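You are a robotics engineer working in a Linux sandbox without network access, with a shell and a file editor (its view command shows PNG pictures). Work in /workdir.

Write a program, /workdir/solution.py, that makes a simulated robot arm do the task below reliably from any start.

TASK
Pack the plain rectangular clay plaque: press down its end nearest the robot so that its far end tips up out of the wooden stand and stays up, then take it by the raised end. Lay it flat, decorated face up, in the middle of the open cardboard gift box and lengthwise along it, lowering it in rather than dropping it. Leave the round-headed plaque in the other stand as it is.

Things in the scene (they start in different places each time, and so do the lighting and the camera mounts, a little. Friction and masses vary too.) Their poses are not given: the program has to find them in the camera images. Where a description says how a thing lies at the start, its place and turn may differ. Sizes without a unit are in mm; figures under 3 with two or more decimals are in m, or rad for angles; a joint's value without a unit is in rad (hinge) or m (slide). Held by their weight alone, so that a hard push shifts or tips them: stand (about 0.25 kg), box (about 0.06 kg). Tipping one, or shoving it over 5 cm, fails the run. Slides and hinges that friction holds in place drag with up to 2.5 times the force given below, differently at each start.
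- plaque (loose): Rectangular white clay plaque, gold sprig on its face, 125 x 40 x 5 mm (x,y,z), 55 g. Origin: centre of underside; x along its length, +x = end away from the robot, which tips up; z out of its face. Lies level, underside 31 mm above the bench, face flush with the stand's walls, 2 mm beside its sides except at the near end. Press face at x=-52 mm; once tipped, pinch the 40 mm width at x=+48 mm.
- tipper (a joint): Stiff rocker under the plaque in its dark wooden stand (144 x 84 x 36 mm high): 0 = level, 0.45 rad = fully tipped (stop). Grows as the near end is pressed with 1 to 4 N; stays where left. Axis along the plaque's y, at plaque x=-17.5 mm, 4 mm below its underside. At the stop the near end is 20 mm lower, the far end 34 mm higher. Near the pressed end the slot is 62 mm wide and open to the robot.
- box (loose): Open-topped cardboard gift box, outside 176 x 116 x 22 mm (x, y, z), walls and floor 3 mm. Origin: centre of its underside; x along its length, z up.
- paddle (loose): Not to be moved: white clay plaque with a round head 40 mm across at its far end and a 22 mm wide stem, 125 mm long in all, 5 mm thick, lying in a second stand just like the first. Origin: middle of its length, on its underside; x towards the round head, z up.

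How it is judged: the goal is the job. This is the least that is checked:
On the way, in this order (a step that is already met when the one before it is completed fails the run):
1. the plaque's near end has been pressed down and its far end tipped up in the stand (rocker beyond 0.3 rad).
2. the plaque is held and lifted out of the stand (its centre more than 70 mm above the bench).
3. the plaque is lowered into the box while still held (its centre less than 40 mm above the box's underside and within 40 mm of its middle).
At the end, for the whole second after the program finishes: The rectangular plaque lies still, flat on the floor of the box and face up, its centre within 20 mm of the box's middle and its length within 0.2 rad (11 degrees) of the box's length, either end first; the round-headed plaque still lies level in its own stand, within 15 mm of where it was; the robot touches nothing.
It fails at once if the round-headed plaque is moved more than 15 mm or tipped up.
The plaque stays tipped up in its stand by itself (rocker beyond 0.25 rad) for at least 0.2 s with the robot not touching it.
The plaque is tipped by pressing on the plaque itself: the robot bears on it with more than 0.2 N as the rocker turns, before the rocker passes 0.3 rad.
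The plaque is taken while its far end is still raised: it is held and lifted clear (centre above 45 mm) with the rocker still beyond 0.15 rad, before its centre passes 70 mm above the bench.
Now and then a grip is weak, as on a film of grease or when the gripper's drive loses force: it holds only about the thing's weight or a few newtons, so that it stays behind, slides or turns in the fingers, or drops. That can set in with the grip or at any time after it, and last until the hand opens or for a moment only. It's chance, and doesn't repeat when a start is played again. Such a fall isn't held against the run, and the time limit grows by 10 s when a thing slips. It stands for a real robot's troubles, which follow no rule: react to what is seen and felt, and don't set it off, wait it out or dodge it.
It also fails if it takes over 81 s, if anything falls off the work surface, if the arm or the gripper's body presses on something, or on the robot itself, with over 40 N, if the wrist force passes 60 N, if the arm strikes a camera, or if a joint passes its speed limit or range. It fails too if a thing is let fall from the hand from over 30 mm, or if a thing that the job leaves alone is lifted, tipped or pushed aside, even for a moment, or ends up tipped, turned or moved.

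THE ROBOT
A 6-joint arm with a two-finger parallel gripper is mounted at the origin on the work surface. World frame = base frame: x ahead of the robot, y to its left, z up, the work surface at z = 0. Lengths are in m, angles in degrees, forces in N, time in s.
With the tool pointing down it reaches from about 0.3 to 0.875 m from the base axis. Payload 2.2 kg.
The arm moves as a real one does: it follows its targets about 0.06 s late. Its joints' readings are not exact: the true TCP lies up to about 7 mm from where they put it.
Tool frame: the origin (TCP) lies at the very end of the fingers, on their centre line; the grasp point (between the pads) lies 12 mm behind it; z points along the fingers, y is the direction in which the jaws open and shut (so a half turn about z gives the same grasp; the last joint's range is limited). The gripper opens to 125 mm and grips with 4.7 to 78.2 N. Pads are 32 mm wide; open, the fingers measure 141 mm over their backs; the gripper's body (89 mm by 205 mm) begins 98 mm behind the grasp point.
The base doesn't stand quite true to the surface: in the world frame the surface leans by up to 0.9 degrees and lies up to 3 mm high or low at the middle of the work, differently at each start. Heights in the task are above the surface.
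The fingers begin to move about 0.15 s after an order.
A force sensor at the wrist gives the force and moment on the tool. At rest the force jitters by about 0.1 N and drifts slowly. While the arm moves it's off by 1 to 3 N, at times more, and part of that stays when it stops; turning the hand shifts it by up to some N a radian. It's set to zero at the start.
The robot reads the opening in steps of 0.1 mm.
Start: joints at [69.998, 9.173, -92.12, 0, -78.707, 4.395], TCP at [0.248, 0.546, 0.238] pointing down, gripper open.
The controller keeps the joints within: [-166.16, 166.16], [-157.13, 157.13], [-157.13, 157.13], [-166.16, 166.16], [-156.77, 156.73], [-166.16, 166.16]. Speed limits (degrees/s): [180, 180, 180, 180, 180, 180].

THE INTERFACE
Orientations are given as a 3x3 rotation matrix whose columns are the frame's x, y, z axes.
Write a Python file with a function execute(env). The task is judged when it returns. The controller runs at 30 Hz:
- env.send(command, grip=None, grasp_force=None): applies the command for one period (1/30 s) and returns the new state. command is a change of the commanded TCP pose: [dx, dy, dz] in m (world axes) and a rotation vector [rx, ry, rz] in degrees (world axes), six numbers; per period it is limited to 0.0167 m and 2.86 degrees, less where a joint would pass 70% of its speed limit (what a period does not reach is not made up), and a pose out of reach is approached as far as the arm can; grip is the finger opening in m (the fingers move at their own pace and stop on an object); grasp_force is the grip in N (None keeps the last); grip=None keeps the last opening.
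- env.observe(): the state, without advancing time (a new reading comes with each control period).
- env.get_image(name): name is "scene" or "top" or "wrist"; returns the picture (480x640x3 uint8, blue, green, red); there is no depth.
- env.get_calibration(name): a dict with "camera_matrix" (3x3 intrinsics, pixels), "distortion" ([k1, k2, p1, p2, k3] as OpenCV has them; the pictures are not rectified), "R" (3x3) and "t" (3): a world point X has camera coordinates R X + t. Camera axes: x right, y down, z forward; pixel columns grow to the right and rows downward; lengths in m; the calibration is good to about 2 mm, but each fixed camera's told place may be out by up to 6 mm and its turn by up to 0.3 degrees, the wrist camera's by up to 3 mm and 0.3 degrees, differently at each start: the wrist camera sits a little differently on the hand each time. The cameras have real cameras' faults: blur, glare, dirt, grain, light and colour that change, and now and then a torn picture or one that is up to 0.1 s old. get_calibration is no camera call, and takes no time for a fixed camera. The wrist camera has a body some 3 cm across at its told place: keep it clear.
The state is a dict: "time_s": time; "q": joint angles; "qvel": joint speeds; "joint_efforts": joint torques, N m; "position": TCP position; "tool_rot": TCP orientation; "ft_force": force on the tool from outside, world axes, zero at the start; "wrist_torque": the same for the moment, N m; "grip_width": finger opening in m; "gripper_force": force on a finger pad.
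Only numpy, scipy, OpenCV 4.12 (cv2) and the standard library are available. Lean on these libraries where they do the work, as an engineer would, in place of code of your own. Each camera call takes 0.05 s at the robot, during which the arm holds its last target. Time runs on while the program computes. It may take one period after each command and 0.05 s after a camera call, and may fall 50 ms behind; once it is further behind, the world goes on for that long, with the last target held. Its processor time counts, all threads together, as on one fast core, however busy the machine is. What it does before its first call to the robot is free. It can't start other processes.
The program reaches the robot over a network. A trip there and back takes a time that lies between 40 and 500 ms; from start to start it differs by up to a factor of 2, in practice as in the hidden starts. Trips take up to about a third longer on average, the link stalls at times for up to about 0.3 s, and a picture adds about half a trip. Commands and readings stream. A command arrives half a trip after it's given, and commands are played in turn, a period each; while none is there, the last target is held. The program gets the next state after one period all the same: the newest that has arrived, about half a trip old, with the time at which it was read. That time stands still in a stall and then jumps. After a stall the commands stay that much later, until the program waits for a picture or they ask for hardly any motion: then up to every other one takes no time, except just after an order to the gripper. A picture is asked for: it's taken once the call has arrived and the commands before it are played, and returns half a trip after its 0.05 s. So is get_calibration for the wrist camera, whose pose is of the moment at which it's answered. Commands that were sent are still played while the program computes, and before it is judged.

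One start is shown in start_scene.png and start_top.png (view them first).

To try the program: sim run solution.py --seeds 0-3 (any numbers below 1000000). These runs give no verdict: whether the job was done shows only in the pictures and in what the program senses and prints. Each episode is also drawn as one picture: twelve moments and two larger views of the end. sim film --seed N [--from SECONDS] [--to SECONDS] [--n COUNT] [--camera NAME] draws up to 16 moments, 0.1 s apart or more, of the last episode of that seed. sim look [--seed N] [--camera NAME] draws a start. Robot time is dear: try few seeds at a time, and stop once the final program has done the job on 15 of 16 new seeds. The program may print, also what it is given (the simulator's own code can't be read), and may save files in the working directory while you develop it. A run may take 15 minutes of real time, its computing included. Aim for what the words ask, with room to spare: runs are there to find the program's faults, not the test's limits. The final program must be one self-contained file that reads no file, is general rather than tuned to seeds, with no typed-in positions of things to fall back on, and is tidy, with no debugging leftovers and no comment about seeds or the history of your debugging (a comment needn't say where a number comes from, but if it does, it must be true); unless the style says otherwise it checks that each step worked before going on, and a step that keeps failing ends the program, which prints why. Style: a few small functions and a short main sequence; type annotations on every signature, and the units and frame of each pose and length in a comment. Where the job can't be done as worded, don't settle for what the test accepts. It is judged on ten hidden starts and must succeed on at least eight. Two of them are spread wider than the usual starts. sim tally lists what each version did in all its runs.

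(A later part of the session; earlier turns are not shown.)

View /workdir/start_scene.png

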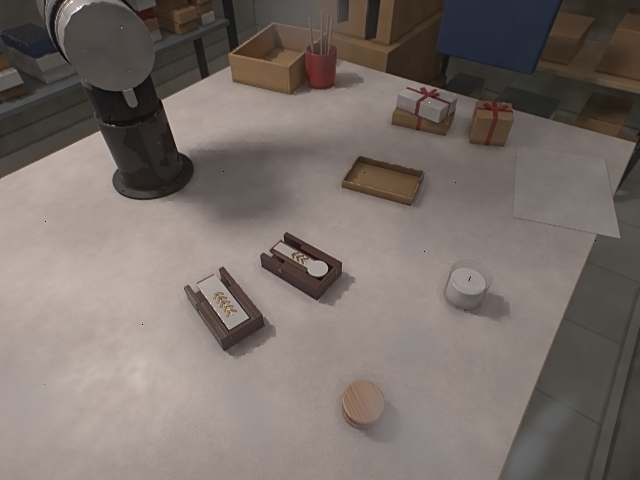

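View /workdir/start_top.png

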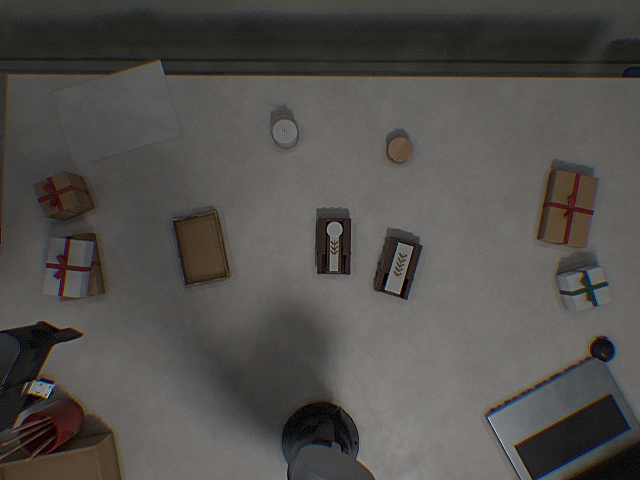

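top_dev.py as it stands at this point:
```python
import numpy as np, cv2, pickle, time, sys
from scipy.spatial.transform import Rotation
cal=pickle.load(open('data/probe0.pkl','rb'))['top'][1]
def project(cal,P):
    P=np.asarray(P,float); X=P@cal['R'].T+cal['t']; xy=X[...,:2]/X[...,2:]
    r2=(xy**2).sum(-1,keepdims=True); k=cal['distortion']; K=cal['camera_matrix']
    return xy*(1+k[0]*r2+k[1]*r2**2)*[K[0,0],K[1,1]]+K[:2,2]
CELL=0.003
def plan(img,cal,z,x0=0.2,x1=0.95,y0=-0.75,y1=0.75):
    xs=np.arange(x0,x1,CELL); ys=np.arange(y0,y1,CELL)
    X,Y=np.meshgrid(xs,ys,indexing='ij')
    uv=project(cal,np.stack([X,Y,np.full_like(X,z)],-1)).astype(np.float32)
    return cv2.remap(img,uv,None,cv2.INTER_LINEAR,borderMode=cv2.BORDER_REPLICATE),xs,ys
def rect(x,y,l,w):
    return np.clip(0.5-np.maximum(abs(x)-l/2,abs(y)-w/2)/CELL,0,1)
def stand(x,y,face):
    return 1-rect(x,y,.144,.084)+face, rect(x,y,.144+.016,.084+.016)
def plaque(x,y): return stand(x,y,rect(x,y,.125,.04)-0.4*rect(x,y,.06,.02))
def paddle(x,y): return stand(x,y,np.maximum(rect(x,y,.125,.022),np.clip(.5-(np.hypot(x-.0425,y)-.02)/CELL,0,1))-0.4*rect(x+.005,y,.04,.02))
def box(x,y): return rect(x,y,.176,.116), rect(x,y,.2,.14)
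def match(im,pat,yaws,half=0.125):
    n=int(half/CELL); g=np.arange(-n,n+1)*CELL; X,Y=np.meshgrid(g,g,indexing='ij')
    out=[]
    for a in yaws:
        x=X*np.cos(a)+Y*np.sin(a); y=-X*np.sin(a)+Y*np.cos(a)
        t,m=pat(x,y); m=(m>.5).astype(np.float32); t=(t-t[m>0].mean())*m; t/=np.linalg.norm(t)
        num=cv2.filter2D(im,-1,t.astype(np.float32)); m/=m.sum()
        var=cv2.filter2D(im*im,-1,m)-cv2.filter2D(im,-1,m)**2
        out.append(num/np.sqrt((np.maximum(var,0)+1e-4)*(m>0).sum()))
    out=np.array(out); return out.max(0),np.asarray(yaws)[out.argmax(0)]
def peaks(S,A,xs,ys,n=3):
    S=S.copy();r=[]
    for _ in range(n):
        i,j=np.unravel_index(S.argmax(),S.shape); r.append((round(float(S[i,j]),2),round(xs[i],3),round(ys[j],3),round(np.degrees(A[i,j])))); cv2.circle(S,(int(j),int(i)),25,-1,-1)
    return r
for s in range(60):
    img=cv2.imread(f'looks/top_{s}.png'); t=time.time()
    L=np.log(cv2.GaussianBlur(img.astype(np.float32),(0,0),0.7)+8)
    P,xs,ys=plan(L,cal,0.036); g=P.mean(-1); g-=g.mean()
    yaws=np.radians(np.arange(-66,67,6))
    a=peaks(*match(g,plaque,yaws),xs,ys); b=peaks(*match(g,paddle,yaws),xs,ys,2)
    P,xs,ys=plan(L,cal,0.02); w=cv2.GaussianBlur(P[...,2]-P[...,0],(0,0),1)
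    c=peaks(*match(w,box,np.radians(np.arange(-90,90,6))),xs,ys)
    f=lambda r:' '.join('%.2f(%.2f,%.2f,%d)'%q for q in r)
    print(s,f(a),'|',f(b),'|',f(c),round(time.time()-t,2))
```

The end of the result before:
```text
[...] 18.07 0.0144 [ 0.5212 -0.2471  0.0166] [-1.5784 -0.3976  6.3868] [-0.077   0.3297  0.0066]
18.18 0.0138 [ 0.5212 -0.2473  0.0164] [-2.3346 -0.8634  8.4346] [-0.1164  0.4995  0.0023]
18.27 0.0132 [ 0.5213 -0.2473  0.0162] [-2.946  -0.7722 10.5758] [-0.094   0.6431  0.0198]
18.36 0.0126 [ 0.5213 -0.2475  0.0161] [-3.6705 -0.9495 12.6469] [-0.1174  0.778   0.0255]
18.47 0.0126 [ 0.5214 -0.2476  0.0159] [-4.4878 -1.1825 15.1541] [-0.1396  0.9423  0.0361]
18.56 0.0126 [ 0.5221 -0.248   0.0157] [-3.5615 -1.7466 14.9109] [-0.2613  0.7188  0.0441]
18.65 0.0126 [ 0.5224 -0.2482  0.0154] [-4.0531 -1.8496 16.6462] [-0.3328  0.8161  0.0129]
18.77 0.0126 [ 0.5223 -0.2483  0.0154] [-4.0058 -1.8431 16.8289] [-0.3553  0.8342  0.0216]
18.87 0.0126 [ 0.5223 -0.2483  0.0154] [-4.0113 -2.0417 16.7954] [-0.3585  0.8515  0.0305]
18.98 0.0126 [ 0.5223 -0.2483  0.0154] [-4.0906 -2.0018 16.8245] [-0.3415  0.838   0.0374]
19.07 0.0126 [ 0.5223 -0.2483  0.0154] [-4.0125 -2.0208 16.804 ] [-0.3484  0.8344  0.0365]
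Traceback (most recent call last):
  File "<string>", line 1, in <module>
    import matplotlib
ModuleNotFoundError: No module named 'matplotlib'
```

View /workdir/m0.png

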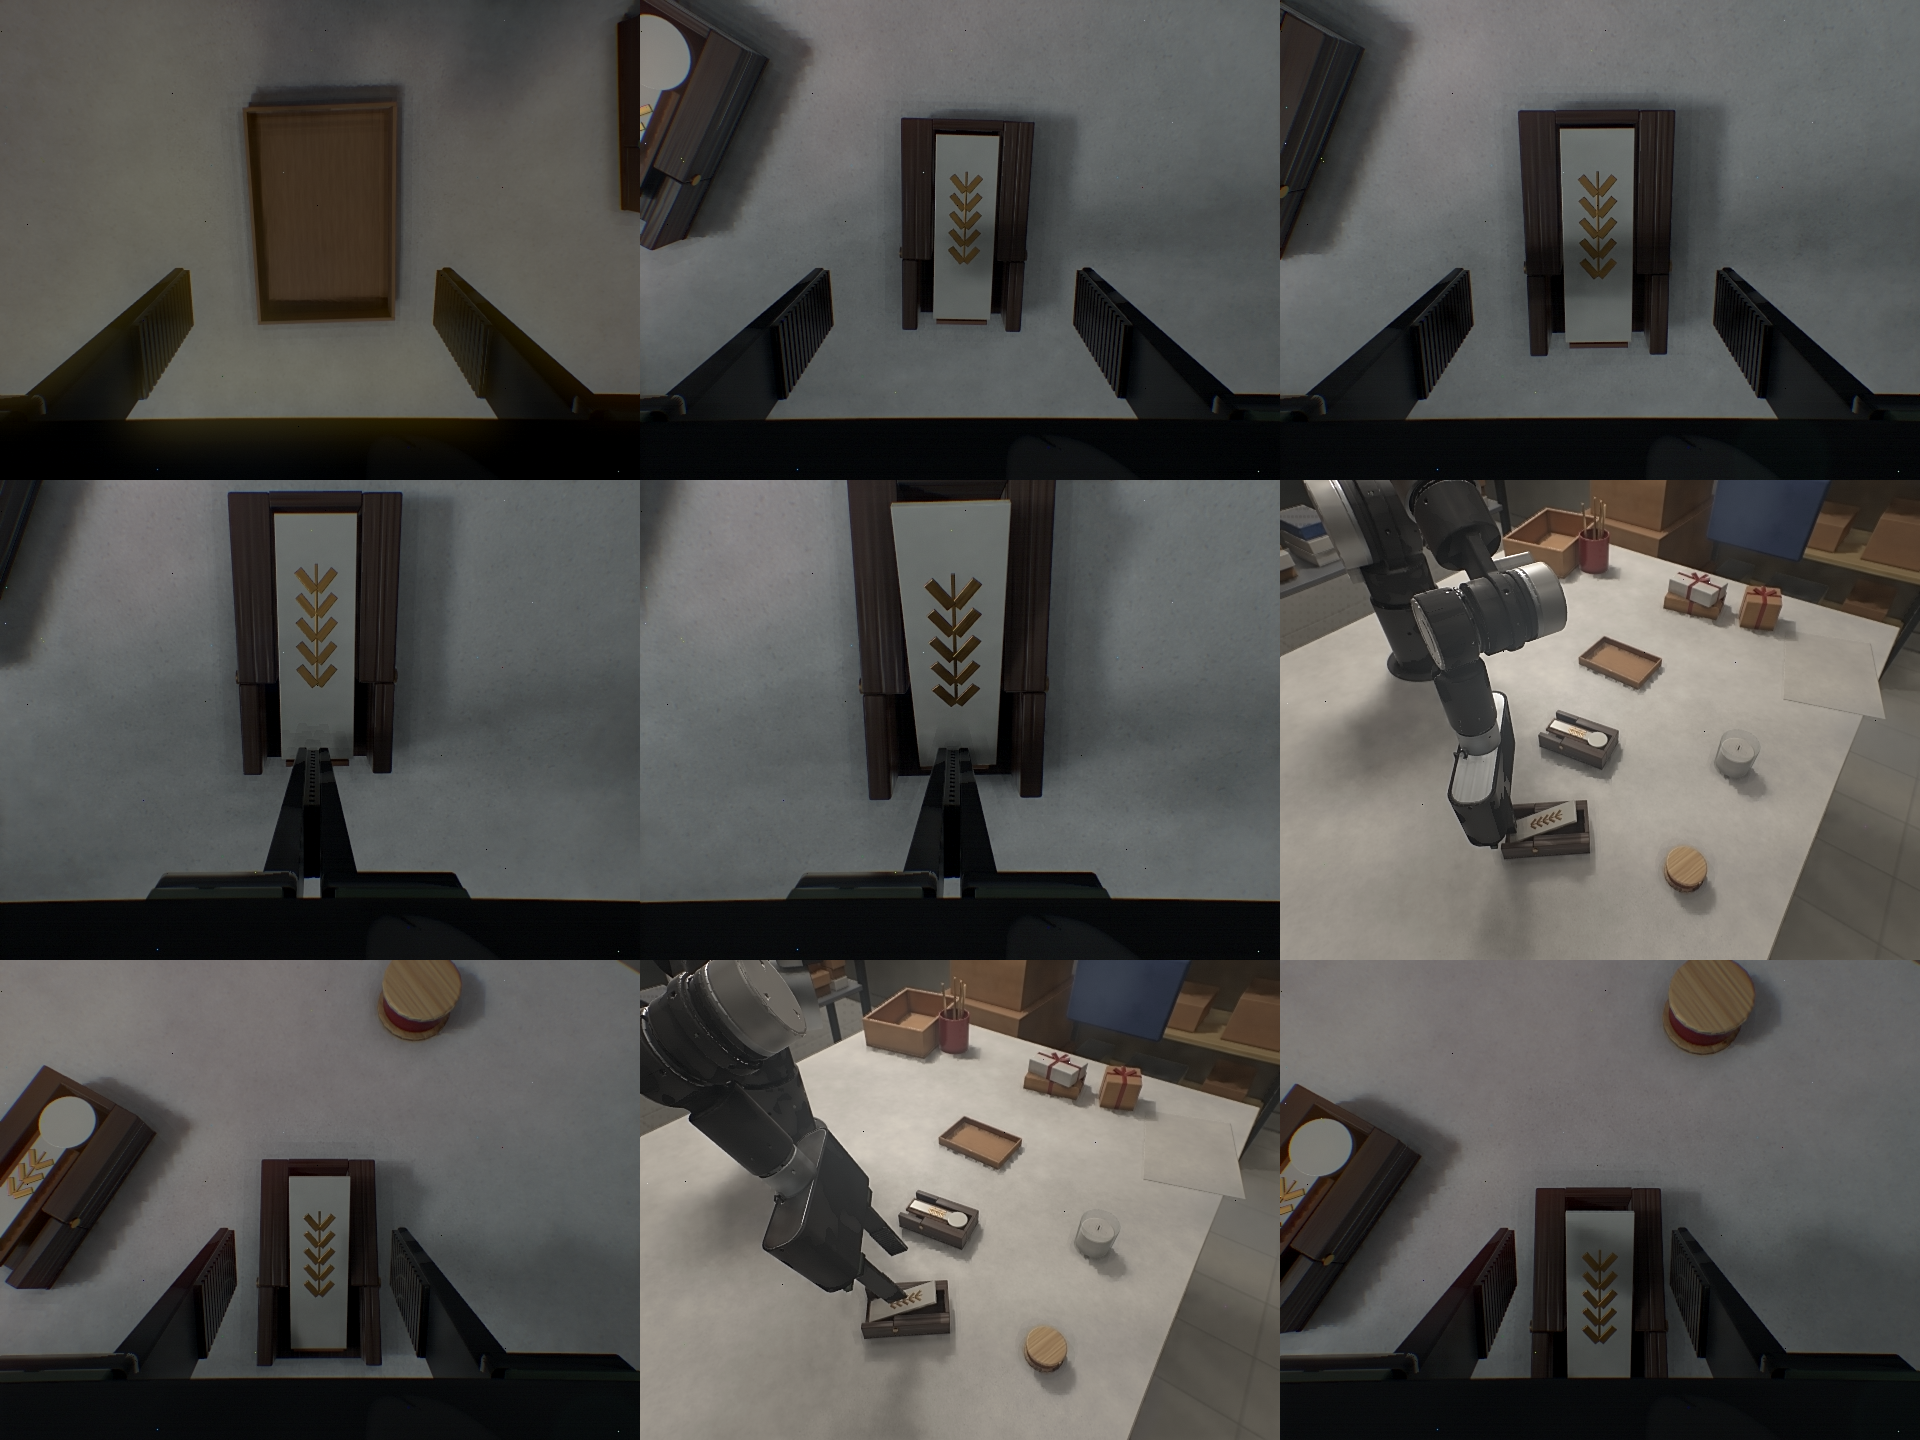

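```bash
cd /workdir; python3 -c "
import pickle,cv2,numpy as np
np.set_printoptions(precision=2,suppress=True,linewidth=150)
exec(open('top_dev.py').read().split('CELL=')[0])
D=pickle.load(open('data/p1_2f20.pkl','rb'))
P0=pickle.load(open('data/probe0.pkl','rb'))
def crop(im,x,y,w,h,s=5,g=0.55): return cv2.resize((255*(im[y:y+h,x:x+w]/255.)**g).astype(np.uint8),None,fx=s,fy=s,interpolation=cv2.INTER_CUBIC)
a=P0['wrist'][0]; b=D['imgs'][5][1]
r1=np.hstack([crop(a,110,255,110,160),crop(a,420,255,110,160),crop(P0['closed'][0],265,255,110,160)])
r2=np.hstack([crop(b,260,95,110,160),crop(b,260,220,110,160),crop(D['imgs'][9][1],265,245,110,160)])
cv2.imwrite('m0.png',np.vstack([r1,r2]))
for c,st in ((P0['wrist'][1],None),):
  st=P0['closed'][2]; c=P0['closed'][1]
  for x in (.016,.0125,.01,0,-.01,-.016):
    print(x,project(c,st['position']+np.array([[x,-.0625,0],[x,.0625,0],[x,-.0705,0]])@st['tool_rot'].T).ravel())
print(D['cals'][1][1]['camera_matrix'],D['cals'][1][1]['distortion'],D['cals'][0][1])
"
```

View /workdir/m0.png

```text
0.016 [194.32 261.22 440.25 261.21 178.44 261.24]
0.0125 [194.81 267.77 439.75 267.76 179.   267.8 ]
0.01 [195.16 272.41 439.39 272.4  179.4  272.44]
0 [196.53 290.73 438.   290.72 180.95 290.78]
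-0.01 [197.85 308.65 436.67 308.63 182.44 308.71]
-0.016 [198.62 319.22 435.89 319.2  183.31 319.29]
[[422.13   0.   316.57]
 [  0.   422.13 239.63]
 [  0.     0.     1.  ]] [0.04 0.   0.   0.   0.  ] {'camera_matrix': array([[461.82,   0.  , 319.5 ],
       [  0.  , 461.82, 239.5 ],
       [  0.  ,   0.  ,   1.  ]]), 'distortion': array([-0.,  0.,  0.,  0.,  0.]), 'R': array([[-0.02, -1.  , -0.  ],
       [-1.  ,  0.02, -0.06],
       [ 0.06, -0.  , -1.  ]]), 't': array([0.01, 0.53, 1.2 ])}
```

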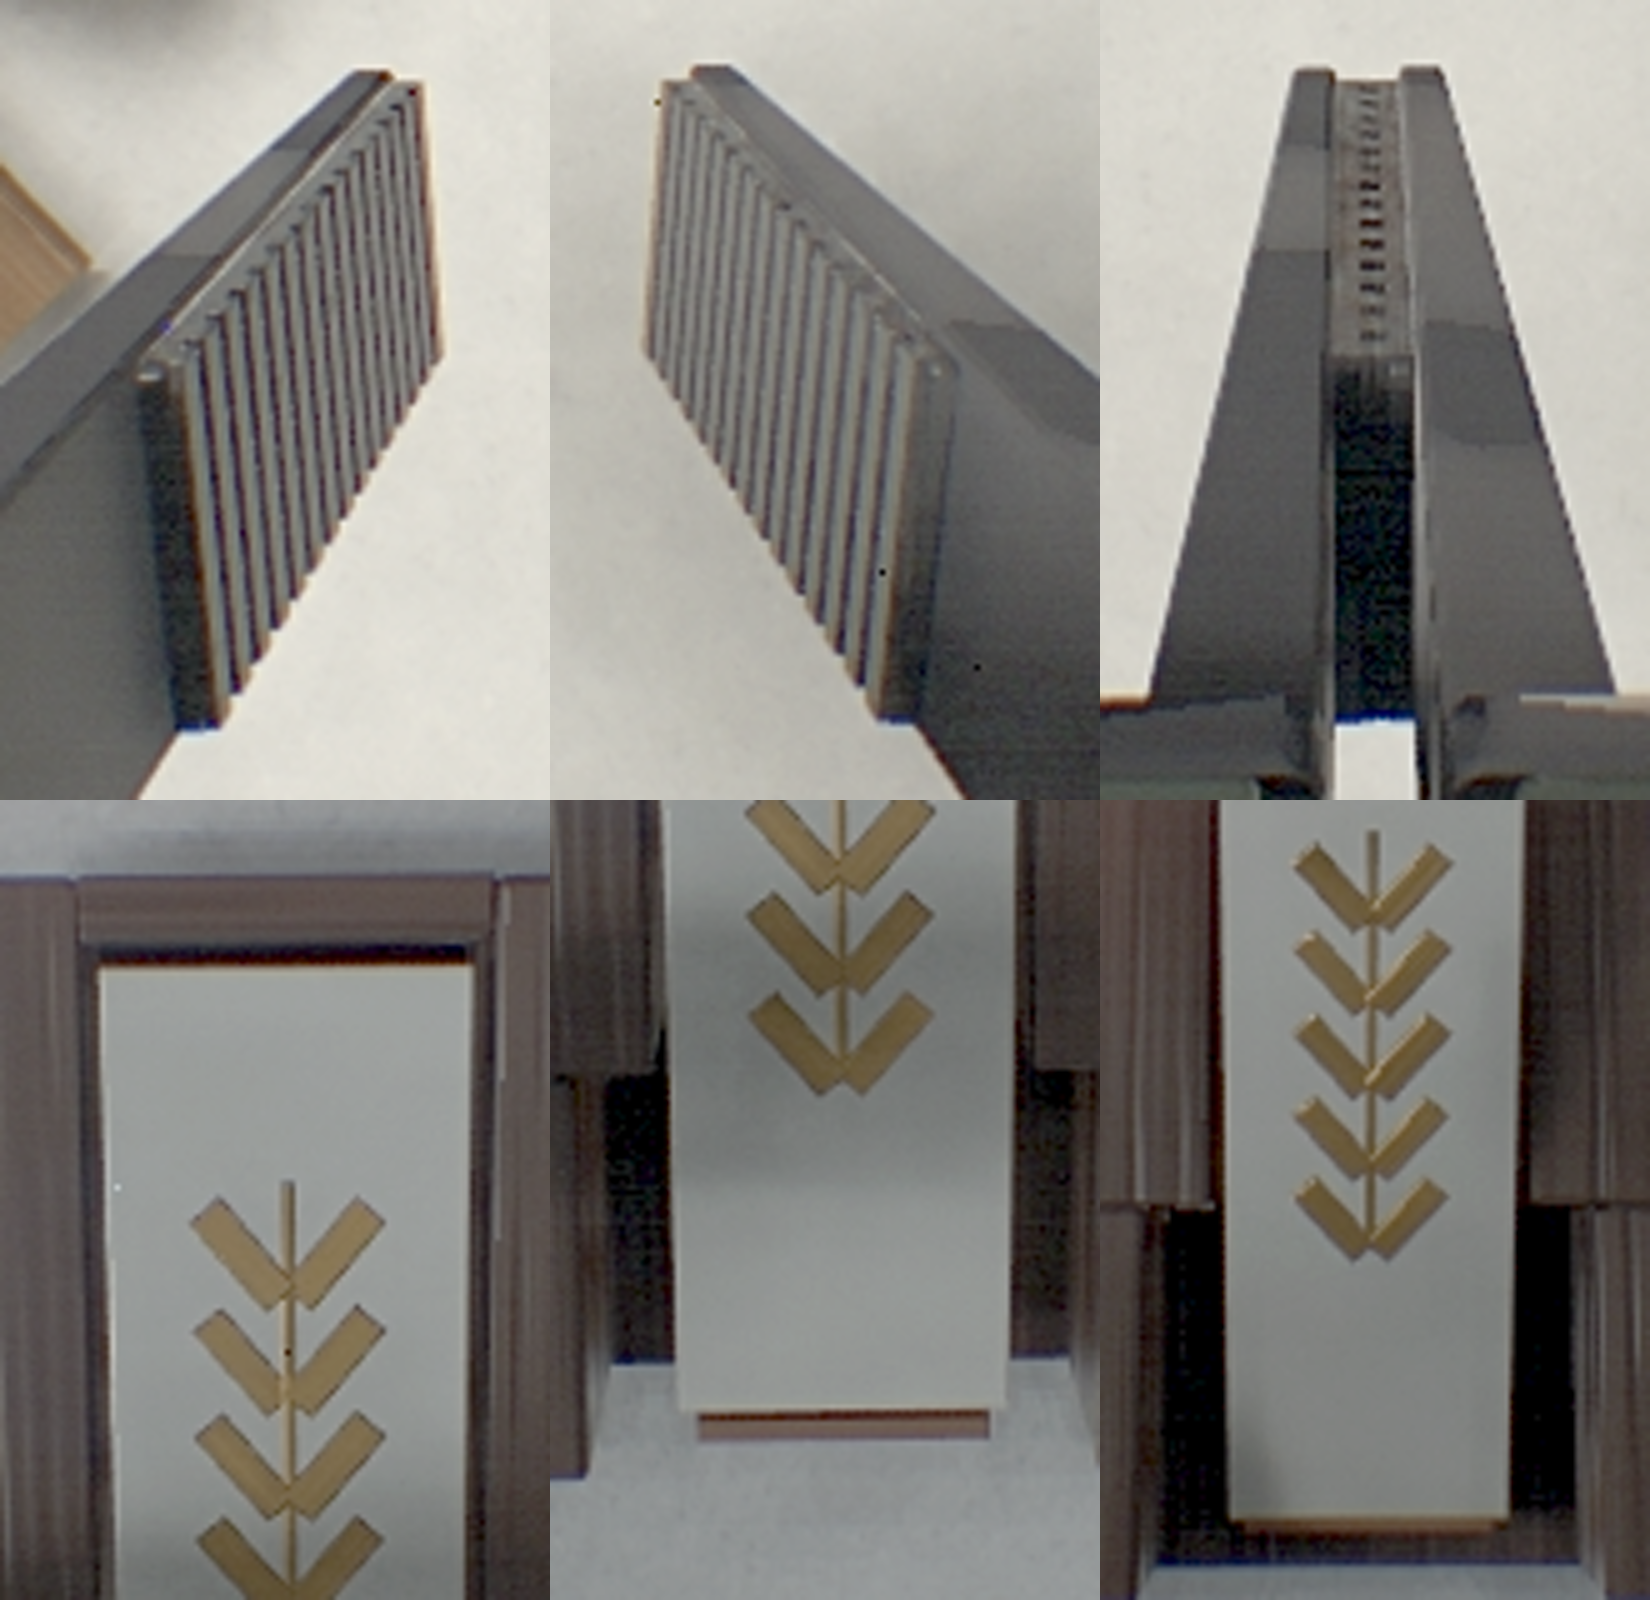

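```bash
cd /workdir; for s in $(seq 0 47); do f=$(sim look --seed $s --camera wrist | awk '{print $2}'); mv $f looks/wrist_$s.png; done
python3 -c "
import cv2,numpy as np
ims=[cv2.imread(f'looks/wrist_{i}.png')[230:450,80:560] for i in range(32)]
cv2.imwrite('m0.png',np.vstack([np.hstack(ims[4*r:4*r+4]) for r in range(8)]))
"
```

View /workdir/m0.png

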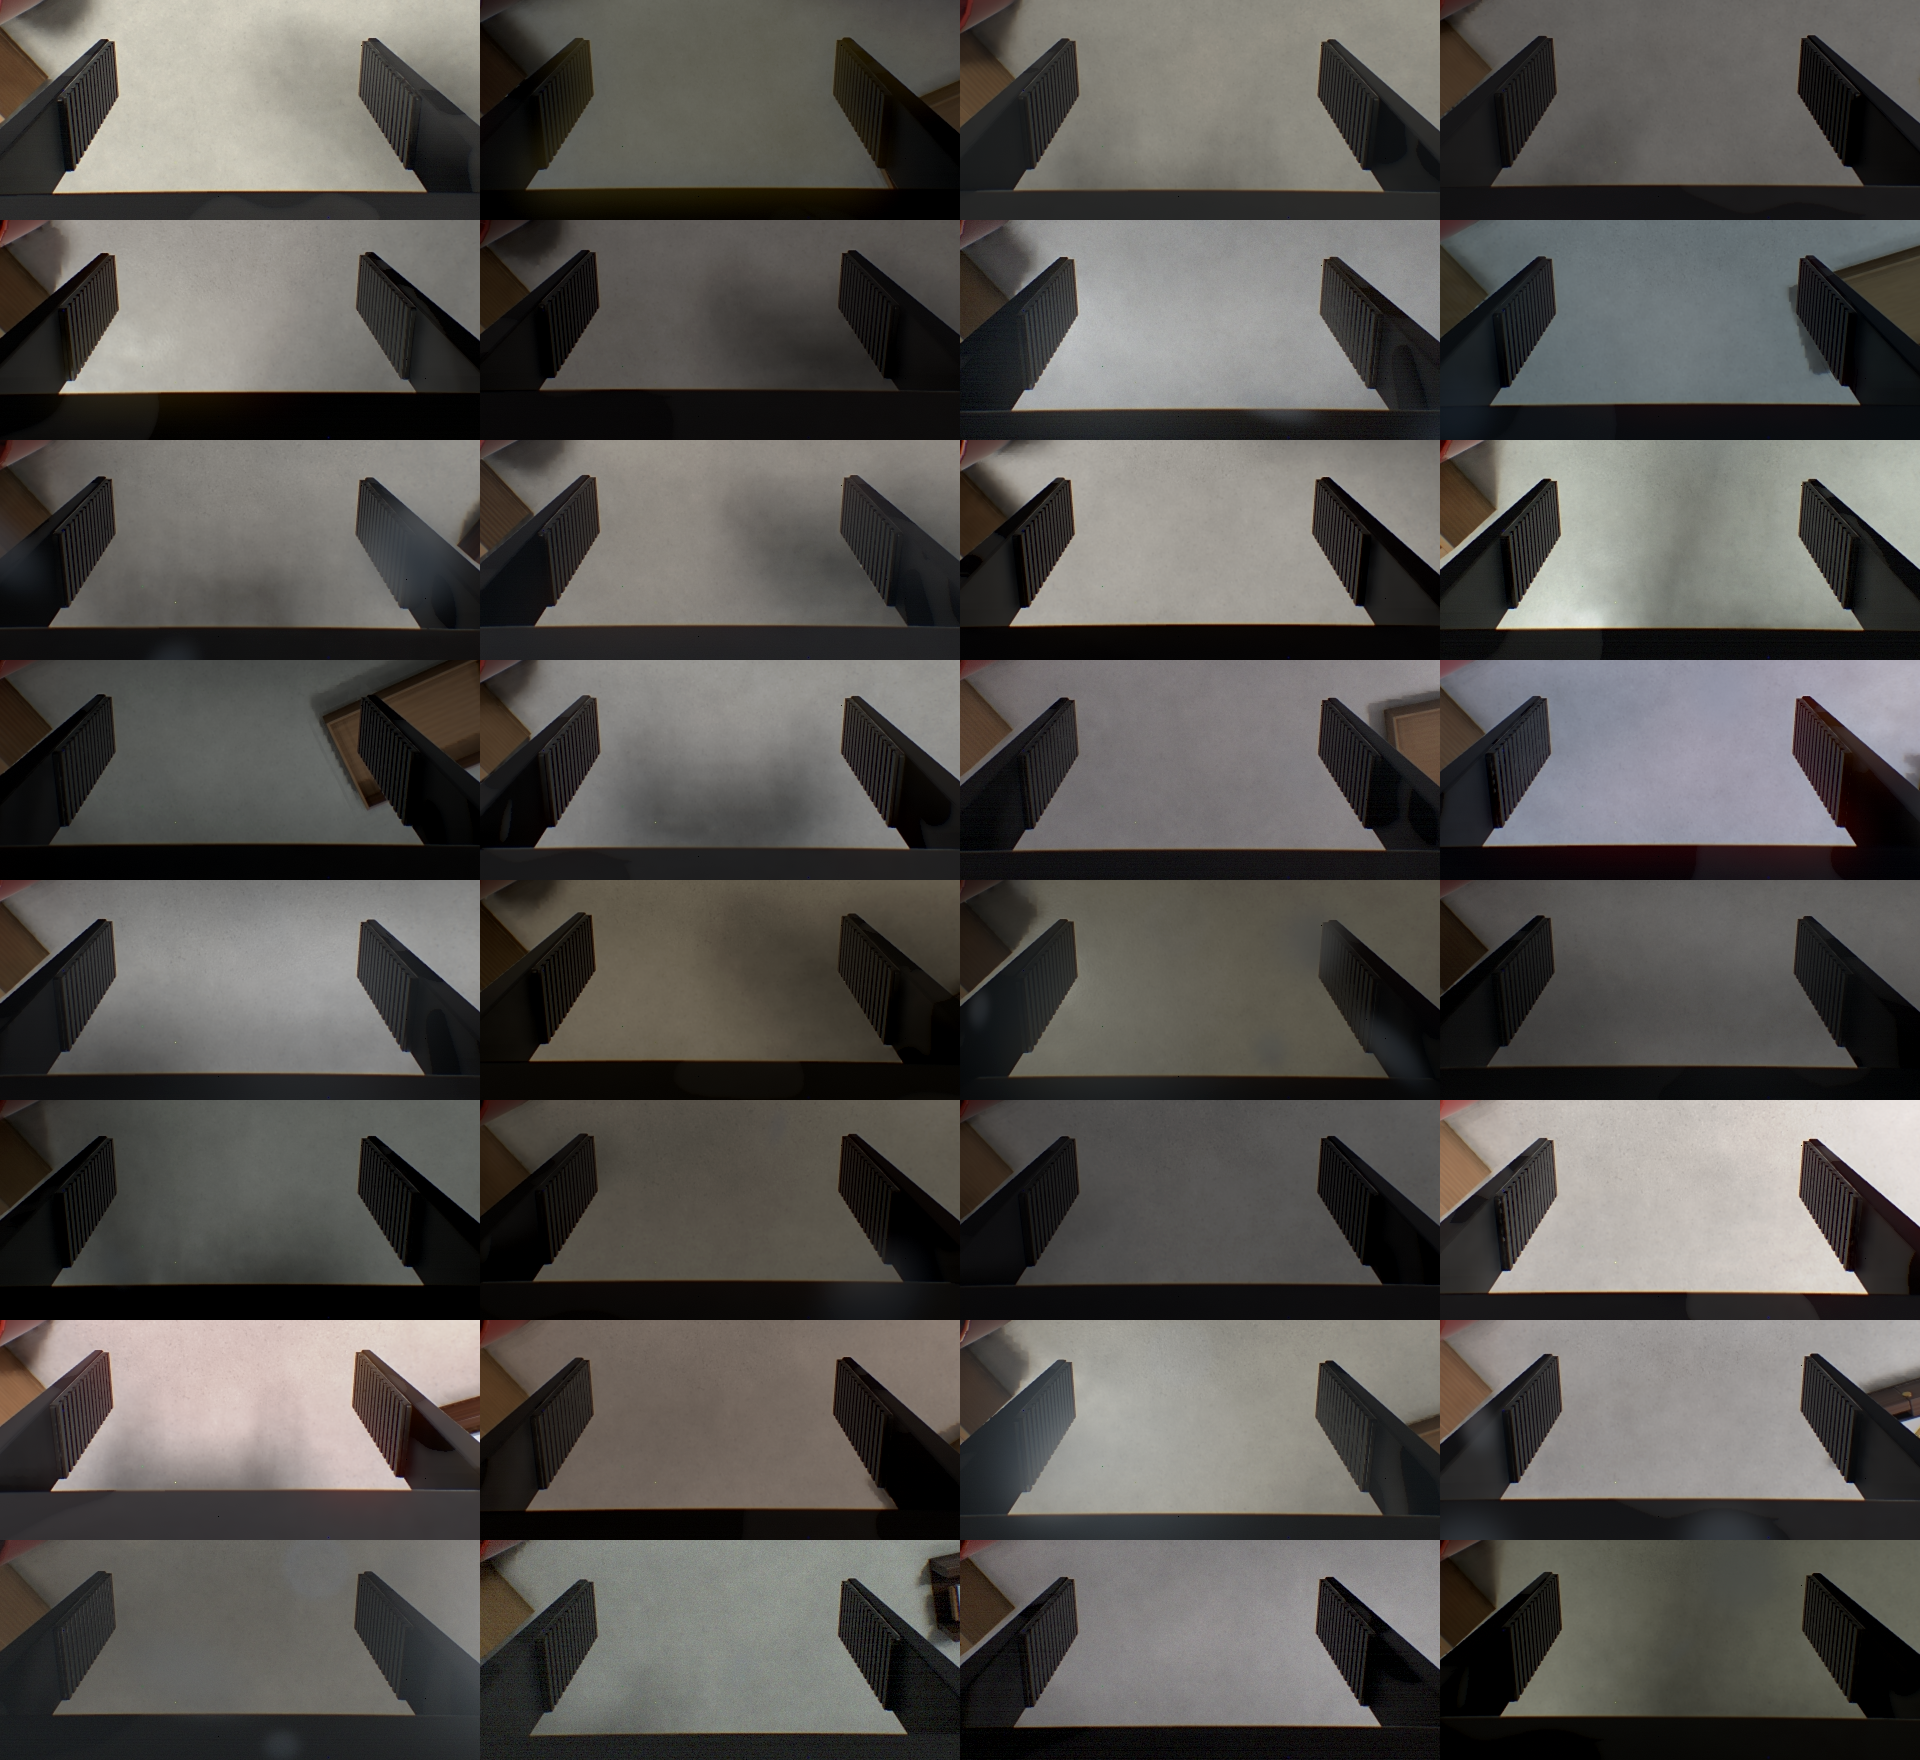

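```bash
cd /workdir; cat > v_dev.py <<'E'
import numpy as np, cv2, pickle
from scipy.spatial.transform import Rotation
from scipy.optimize import least_squares
from scipy.ndimage import map_coordinates
np.set_printoptions(precision=2,suppress=True,linewidth=160)
def pose(p=(0,0,0),r=(0,0,0)):
    T=np.eye(4);T[:3,:3]=Rotation.from_rotvec(r).as_matrix();T[:3,3]=p;return T
def mk(R,p):
    T=np.eye(4);T[:3,:3]=R;T[:3,3]=p;return T
inv=np.linalg.inv
D=pickle.load(open('data/p1_2f20.pkl','rb'))
_,c,st=D['cals'][1]; K=c['camera_matrix']; dist=c['distortion']
tool=lambda st: mk(st['tool_rot'],st['position'])
CT=mk(c['R'],c['t'])@tool(st)
def prep(im): return cv2.GaussianBlur(cv2.undistort(im,K,dist).astype(np.float32),(0,0),0.8)
def proj(C,P):
    X=(P@C[:3,:3].T+C[:3,3])@K.T; return X[:,:2]/X[:,2:]
def seg(a,b,out,n):
    u=np.linspace(.08,.92,n)[:,None]; P=np.array(a)*(1-u)+np.array(b)*u
    return np.hstack([P,np.tile(np.subtract(b,a)/np.linalg.norm(np.subtract(b,a)),(n,1)),np.tile(out,(n,1))])
def measure(g,C,E,rng):
    uv=proj(C,E[:,:3]); t=proj(C,E[:,:3]+1e-4*E[:,3:6])-uv; n=t[:,::-1]*[1,-1]; n/=np.linalg.norm(n,axis=1)[:,None]
    n*=np.sign(((proj(C,E[:,:3]+1e-4*E[:,6:9])-uv)*n).sum(1))[:,None]
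    s=np.arange(-rng,rng+.01,.25); xy=uv[:,None]+s[:,None]*n[:,None]
    pr=map_coordinates(g,[xy[...,1],xy[...,0]],order=1,mode='nearest'); gr=pr[:,:-4]-pr[:,4:]; s=s[2:-2]
    k=gr.argmax(1); w=np.maximum(gr-0.6*gr.max(1)[:,None],0)*(abs(s-s[k][:,None])<1.6)+1e-9
    d=(w*s).sum(1)/w.sum(1); return uv+d[:,None]*n,n,d,gr.max(1)
def fit(g,C,T,E,sig,rngs=(12,6,3),sb=0.3):
    x=np.zeros(7); sig=np.r_[sig,sb]
    for r in rngs:
        q,n,d,_=measure(g,C@T@pose(x[:3],x[3:6]),E,r)
        f=lambda x: np.r_[((proj(C@T@pose(x[:3],x[3:6]),E[:,:3])-q)*n).sum(1)+x[6],x/sig]
        o=least_squares(f,x,loss='soft_l1',f_scale=.5,x_scale=sig); x=o.x
    return T@pose(x[:3],x[3:6]),x,o.fun[:-7]
def outline(l,w,z,n=(30,14)):
    a,b=l/2,w/2
    return np.vstack([seg((-a,s*b,z),(a,s*b,z),(0,s,0),n[0]) for s in(1,-1)]+[seg((s*a,-b,z),(s*a,b,z),(s,0,0),n[1]) for s in (1,-1)])
def show(T): return T[:3,3]*1000,Rotation.from_matrix(T[:3,:3]).as_euler('ZYX',degrees=True)
if __name__=='__main__':
    E=outline(.125,.04,0); T0=pose((.57,-.206,.034),(0,0,.7))
    tip=T0@pose((-.0175,0,-.009),(0,-.45,0))@pose((.0175,0,.009))
    for k,T in ((4,T0),(5,T0),(6,T0),(7,tip),(9,tip),(11,tip)):
        _,im,st,_=D['imgs'][k]; C=CT@inv(tool(st)); g=prep(im)
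        F,x,r=fit(g[...,1],C,T,E,[.02,.02,.02,.02,.2,.2]); print(k,*show(F),'bias',x[6].round(2),'res',np.median(abs(r)).round(2),(abs(r)<1).mean())
        if k in(6,5):
            H=K@(C@F)[:3][:,[0,1,3]]@np.array([[1e-4,0,-.05],[0,-1e-4,.025],[0,0,1]])
            o=cv2.warpPerspective(cv2.undistort(im,K,dist),H,(1000,500),flags=cv2.WARP_INVERSE_MAP|cv2.INTER_CUBIC); o=cv2.convertScaleAbs(o,alpha=1.7)
            o[::50,::4]=(255,0,0);o[::4,::50]=(255,0,0); cv2.imwrite(f'sprig{k}.png',o)
    # finger lines
    def fingers(p):
        w,wl,zt,zl=p
        return np.vstack([np.vstack([seg((-.019,s*.0625,0),(.011,s*.0625,0),(0,s,0),12),seg((-.019,s*.0625,0),(-.019,s*.0625,-.045),(1,0,0),16),seg((.0125,s*.066,0),(.0125,s*.070,0),(-1,0,0),4)]) for s in(1,-1)])
    R=[]
    for s in range(48):
        g=prep(cv2.imread(f'looks/wrist_{s}.png'))[...,1]
        E=fingers((0,0,0,0)); F,x,r=fit(g,CT,np.eye(4),E,[.005,.005,.005,1e-4,1e-4,1e-4],sb=1e-3); R.append(np.r_[x[:3]*1000,r]); 
    R=np.array(R); print(R[:,:3].T); print(R[:,:3].mean(0),R[:,:3].std(0)); print(np.median(R[:,3:],0).reshape(2,-1))
E
python3 v_dev.py; python3 -c "
import cv2,numpy as np; cv2.imwrite('m0.png',np.vstack([cv2.imread('sprig5.png'),cv2.imread('sprig6.png')]))"
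```

View /workdir/m0.png

```text
4 [ 569.34 -206.56   32.18] [40.44  0.74  0.15] bias 0.04 res 0.06 1.0
5 [ 569.24 -206.62   32.48] [40.46  0.61  0.14] bias 0.03 res 0.04 1.0
6 [ 568.96 -206.16   33.16] [40.42  0.78  0.2 ] bias -0.04 res 0.06 0.9545454545454546
7 [ 566.55 -209.4    39.83] [ 41.47 -25.39  -0.62] bias -0.04 res 0.06 0.9090909090909091
9 [ 566.75 -210.02   39.27] [ 39.74 -24.69   0.34] bias -0.05 res 0.04 1.0
11 [ 566.67 -210.48   39.64] [ 39.72 -23.3    0.39] bias -0.09 res 0.1 0.9659090909090909
[[ 1.08  1.32  0.45  2.79  3.25  4.87  2.38  2.5   1.87  2.86  0.92  0.27  3.78  2.76  1.41  2.8   0.96  4.49  0.87  2.15  2.64  3.61  1.71  1.81  5.01  1.45
   0.19  2.96  4.18  1.04  1.17  4.15  2.94  5.49  0.83  0.82  3.21  2.11  1.19  3.65  2.09  3.98  2.49  4.89  2.08  1.09  4.66  3.67]
 [ 0.54 -2.25  0.27 -0.25 -0.11  0.48  0.66 -0.83 -1.22  1.1  -2.2   0.9  -0.57  1.44  0.35 -3.08 -0.67 -0.63  0.13 -1.93 -0.18  0.09  0.32  0.14 -2.56 -2.22
  -1.08  1.82 -1.43  0.14 -0.35  2.1  -0.87 -0.39 -1.18  0.31  0.85 -0.86  0.24  1.08 -2.27 -0.12 -1.32 -0.22 -2.05 -0.22 -0.5  -0.32]
 [-3.21 -2.59 -1.8  -3.59 -0.02 -1.1  -4.41 -3.1  -2.94 -3.01 -0.84 -1.34 -4.36 -3.57 -2.72 -4.21 -3.82 -4.31 -4.06 -2.17 -3.64 -3.03 -1.24 -4.8  -1.31 -2.48
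  -2.87 -1.26 -0.89 -3.69 -1.01 -2.7  -3.62 -1.84 -2.58 -0.33 -0.83 -0.36 -3.1  -2.26 -0.18 -4.59 -2.42 -2.83 -4.36 -1.27 -2.28 -0.4 ]]
[ 2.48 -0.39 -2.49] [1.39 1.15 1.33]
[[ 0.12  0.11  0.1   0.12  0.11  0.12  0.11  0.08  0.11  0.11  0.08  0.2  -0.23 -0.03 -0.16 -0.17 -0.02 -0.27  0.06 -0.2  -0.11 -0.07 -0.38  0.   -0.29 -0.12
  -0.1  -0.35 -0.5  -0.48 -0.51 -1.46]
 [ 0.12  0.15  0.12  0.15  0.12  0.12  0.15  0.13  0.11  0.16  0.14  0.11 -0.22 -0.01 -0.12 -0.18 -0.01 -0.24 -0.02 -0.21 -0.15 -0.11 -0.35 -0.04 -0.33 -0.16
  -0.12 -0.42 -0.35 -0.29 -0.33 -1.15]]
```

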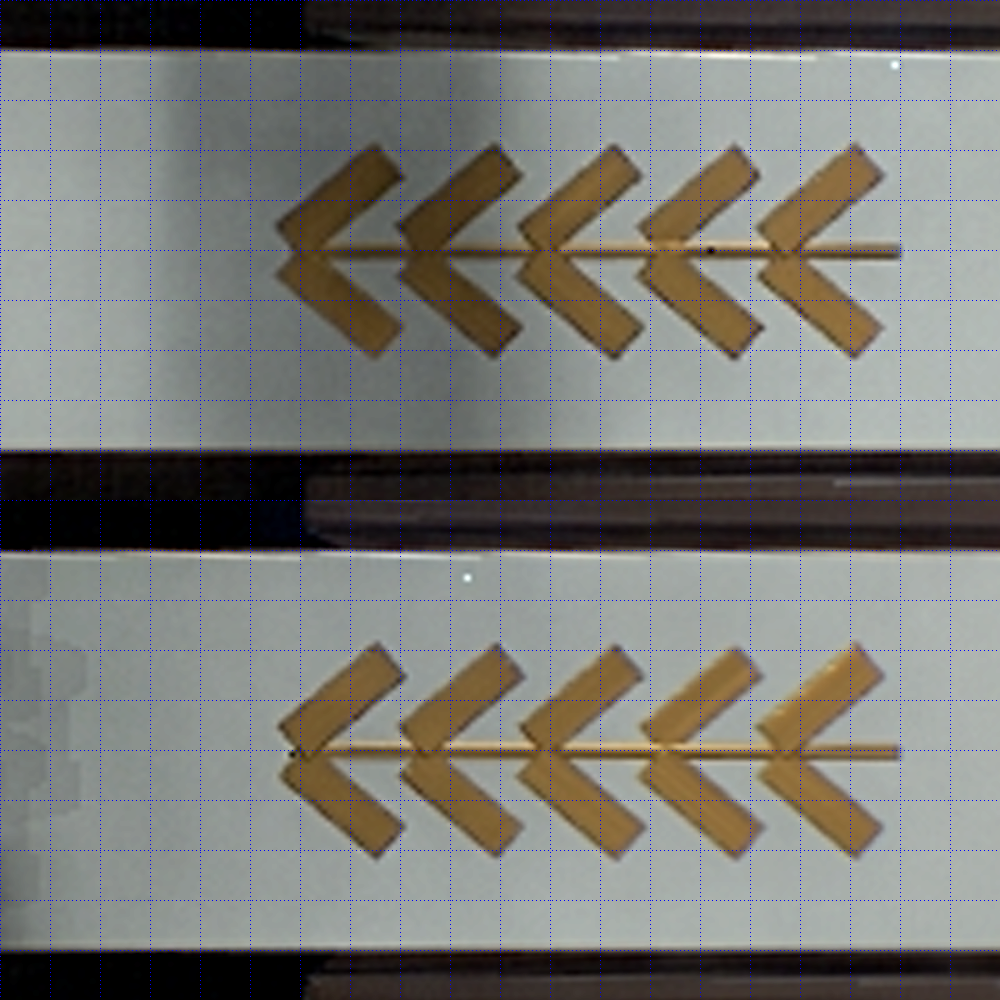

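```bash
cd /workdir; cat > k_dev.py <<'E'
from v_dev import *
S=[l[2] for l in D['log']]
q=np.radians([s['q'] for s in S]); P=np.array([s['position'] for s in S]); Z=np.array([s['tool_rot'][:,2] for s in S])
a=q[:,1]; b=q[:,1]-q[:,2]
def rad(q0): return np.c_[np.cos(q0),np.sin(q0),0*q0]
up=np.array([0,0,1.]); r=rad(q[:,0]); t=np.c_[-np.sin(q[:,0]),np.cos(q[:,0]),0*a]
A=np.stack([np.tile(up,(len(a),1)),r*np.sin(a)[:,None]+up*np.cos(a)[:,None],r*np.sin(b)[:,None]+up*np.cos(b)[:,None],Z,t,r],-1).reshape(-1,6)
x,res,*_=np.linalg.lstsq(A,P.ravel(),rcond=None); print(x*1000,np.abs(A@x-P.ravel()).max())
h,L1,L2,L3=x[:4]
for name,rr,z,tilt in (('down',.3,.05,0),('down',.3,.15,0),('down',.875,.05,0),('look',.38-.045,.08,.45),('look',.42-.045,.08,.45),('grasp',.38+.04,.057,.45)):
    w=np.array([rr-L3*np.sin(tilt),z+L3*np.cos(tilt)-h]); d=np.linalg.norm(w)
    e=np.arccos(np.clip((d*d-L1**2-L2**2)/2/L1/L2,-1,1)); sh=np.arctan2(w[0],w[1])-np.arctan2(L2*np.sin(e),L1+L2*np.cos(e))
    print(name,rr,w,np.degrees([sh,e,np.pi-tilt-sh-e]))
for k in (4,9):
  n=D['imgs'][k][3]; e=D['imgs'][k][2]
  for l in D['log'][n-26:n]: print(round(l[2]['time_s'],2),np.abs(l[0]).max().round(4),(l[2]['position']-e['position'])*1000,np.abs(l[2]['qvel']).max().round(2),l[2]['ft_force'])
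  print(e['time_s'])
E
python3 k_dev.py
```

```text
[329.95 402.19 540.99 386.17 -44.86   2.03] 0.02351857051188344
down 0.3 [0.3  0.11] [-26.14 144.25  61.9 ]
down 0.3 [0.3  0.21] [-34.19 137.71  76.48]
down 0.875 [0.88 0.11] [58.74 42.18 79.08]
look 0.335 [0.17 0.1 ] [-67.23 163.37  58.08]
look 0.375 [0.21 0.1 ] [-50.5  157.49  47.23]
grasp 0.42 [0.25 0.07] [-33.52 152.31  35.43]
6.82 0.2483 [-16.85  49.38   3.62] 40.87 [-0.08 -0.56 -1.36]
6.85 0.1938 [-14.31  41.96   2.82] 37.57 [-0.04 -0.35 -0.71]
6.88 0.1388 [-11.92  35.06   2.09] 34.57 [ 0.37 -0.78 -0.3 ]
6.92 0.0834 [-9.14 27.19  1.25] 30.48 [-0.86 -0.45 -0.14]
6.96 0.0278 [-7.12 21.53  0.64] 27.33 [-0.81 -0.32  0.12]
6.99 0.0 [-5.42 16.49  0.12] 24.12 [ 0.16 -0.97 -0.16]
7.03 0.0 [-4.02 12.08 -0.36] 20.96 [-0.04 -0.94  0.11]
7.04 0.0 [-3.4  10.1  -0.57] 19.55 [ 0.39 -0.6  -0.18]
7.07 0.0 [-2.56  7.43 -0.88] 17.09 [ 0.33 -1.18  0.01]
7.1 0.0 [-1.6   4.4  -1.22] 14.13 [-0.01 -0.69  0.08]
7.14 0.0 [-0.85  1.57 -1.47] 9.96 [ 0.1  -0.58 -0.05]
7.19 0.0 [-0.34 -0.45 -1.47] 4.76 [-0.23 -0.82 -0.31]
7.22 0.0 [-0.11 -0.92 -1.3 ] 2.03 [ 0.05 -1.06 -0.29]
7.26 0.0 [-0.02 -0.76 -1.04] 1.09 [-0.21 -0.72  0.04]
7.29 0.0 [ 0.04 -0.25 -0.86] 1.05 [-0.22  0.    0.33]
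7.33 0.0 [ 0.1   0.04 -0.85] 0.58 [0.24 0.47 0.13]
7.36 0.0 [-0.13 -0.08 -0.85] 0.75 [-0.54 -0.02 -0.02]
7.39 0.0 [-0.3  -0.29 -0.72] 0.4 [-0.71 -0.69 -0.08]
7.42 0.0 [-0.12 -0.24 -0.51] 0.55 [-0.36 -0.35  0.12]
7.46 0.0 [ 0.12 -0.06 -0.29] 0.54 [0.13 0.1  0.33]
7.49 0.0 [ 0.16 -0.04 -0.15] 0.42 [-0.1   0.21  0.19]
7.52 0.0 [ 0.1  -0.17 -0.11] 0.38 [-0.32 -0.06  0.14]
7.55 0.0 [ 0.03 -0.3  -0.11] 0.22 [-0.41 -0.43 -0.04]
7.58 0.0 [ 0.03 -0.24 -0.1 ] 0.24 [-0.41 -0.26 -0.01]
7.61 0.0 [ 0.08 -0.13 -0.08] 0.31 [-0.28  0.1  -0.08]
7.64 0.0 [ 0.15 -0.09 -0.03] 0.13 [-0.17  0.12  0.02]
7.95
21.27 1.2172 [-35.75 -28.38 -20.67] 61.77 [ 0.14  0.42 -0.61]
21.3 0.9874 [-31.8  -25.3  -18.06] 68.5 [ 0.26 -0.09  0.22]
21.33 0.7275 [-27.64 -22.11 -15.29] 73.3 [0.02 0.05 0.21]
21.37 0.4455 [-23.4  -18.94 -12.46] 75.81 [-0.2  -0.72  0.41]
21.4 0.15 [-19.23 -15.84  -9.73] 75.97 [-0.95 -1.03  0.74]
21.43 0.0 [-15.28 -12.86  -7.2 ] 73.55 [ 0.1  -0.42  0.7 ]
21.47 0.0 [-11.68 -10.11  -4.98] 68.61 [-0.26 -0.75  0.47]
21.51 0.0 [-7.81 -7.1  -2.75] 58.95 [-0.78 -0.39 -0.57]
21.53 0.0 [-5.9  -5.58 -1.73] 51.53 [-1.08 -0.19  0.45]
21.57 0.0 [-3.87 -3.92 -0.73] 40.24 [-0.82 -0.93 -0.01]
21.6 0.0 [-2.47 -2.78 -0.11] 27.47 [-0.99 -0.81 -0.55]
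21.63 0.0 [-1.73 -2.17  0.3 ] 13.96 [-0.66 -0.63 -0.65]
21.67 0.0 [-1.29 -2.01  0.64] 5.62 [-1.01 -0.75 -0.32]
21.71 0.0 [-0.66 -1.67  1.08] 1.99 [-0.6  -0.67  0.27]
21.74 0.0 [-0.16 -1.18  1.36] 1.28 [0.12 0.18 0.36]
21.75 0.0 [-0.09 -1.11  1.39] 1.08 [0.27 0.28 0.28]
21.78 0.0 [-0.04 -1.09  1.32] 0.69 [-0.16 -0.04  0.1 ]
21.84 0.0 [-0.1  -1.07  0.94] 0.53 [-0.5  -0.42 -0.15]
21.88 0.0 [ 0.03 -0.8   0.86] 0.81 [-0.21 -0.28 -0.03]
21.88 0.0 [ 0.03 -0.8   0.86] 0.81 [-0.21 -0.28 -0.03]
21.9 0.0 [ 0.11 -0.63  0.82] 0.64 [-0.3  -0.13  0.1 ]
21.93 0.0 [ 0.14 -0.5   0.72] 0.26 [-0.24 -0.12 -0.03]
22.01 0.0 [ 0.02 -0.3   0.38] 0.25 [-0.31 -0.23 -0.25]
22.02 0.0 [-0.01 -0.25  0.32] 0.3 [-0.43 -0.25 -0.15]
22.06 0.0 [-0.02 -0.17  0.23] 0.18 [-0.33 -0.26 -0.22]
22.08 0.0 [-0.03 -0.14  0.19] 0.22 [-0.25 -0.18 -0.16]
22.45
```

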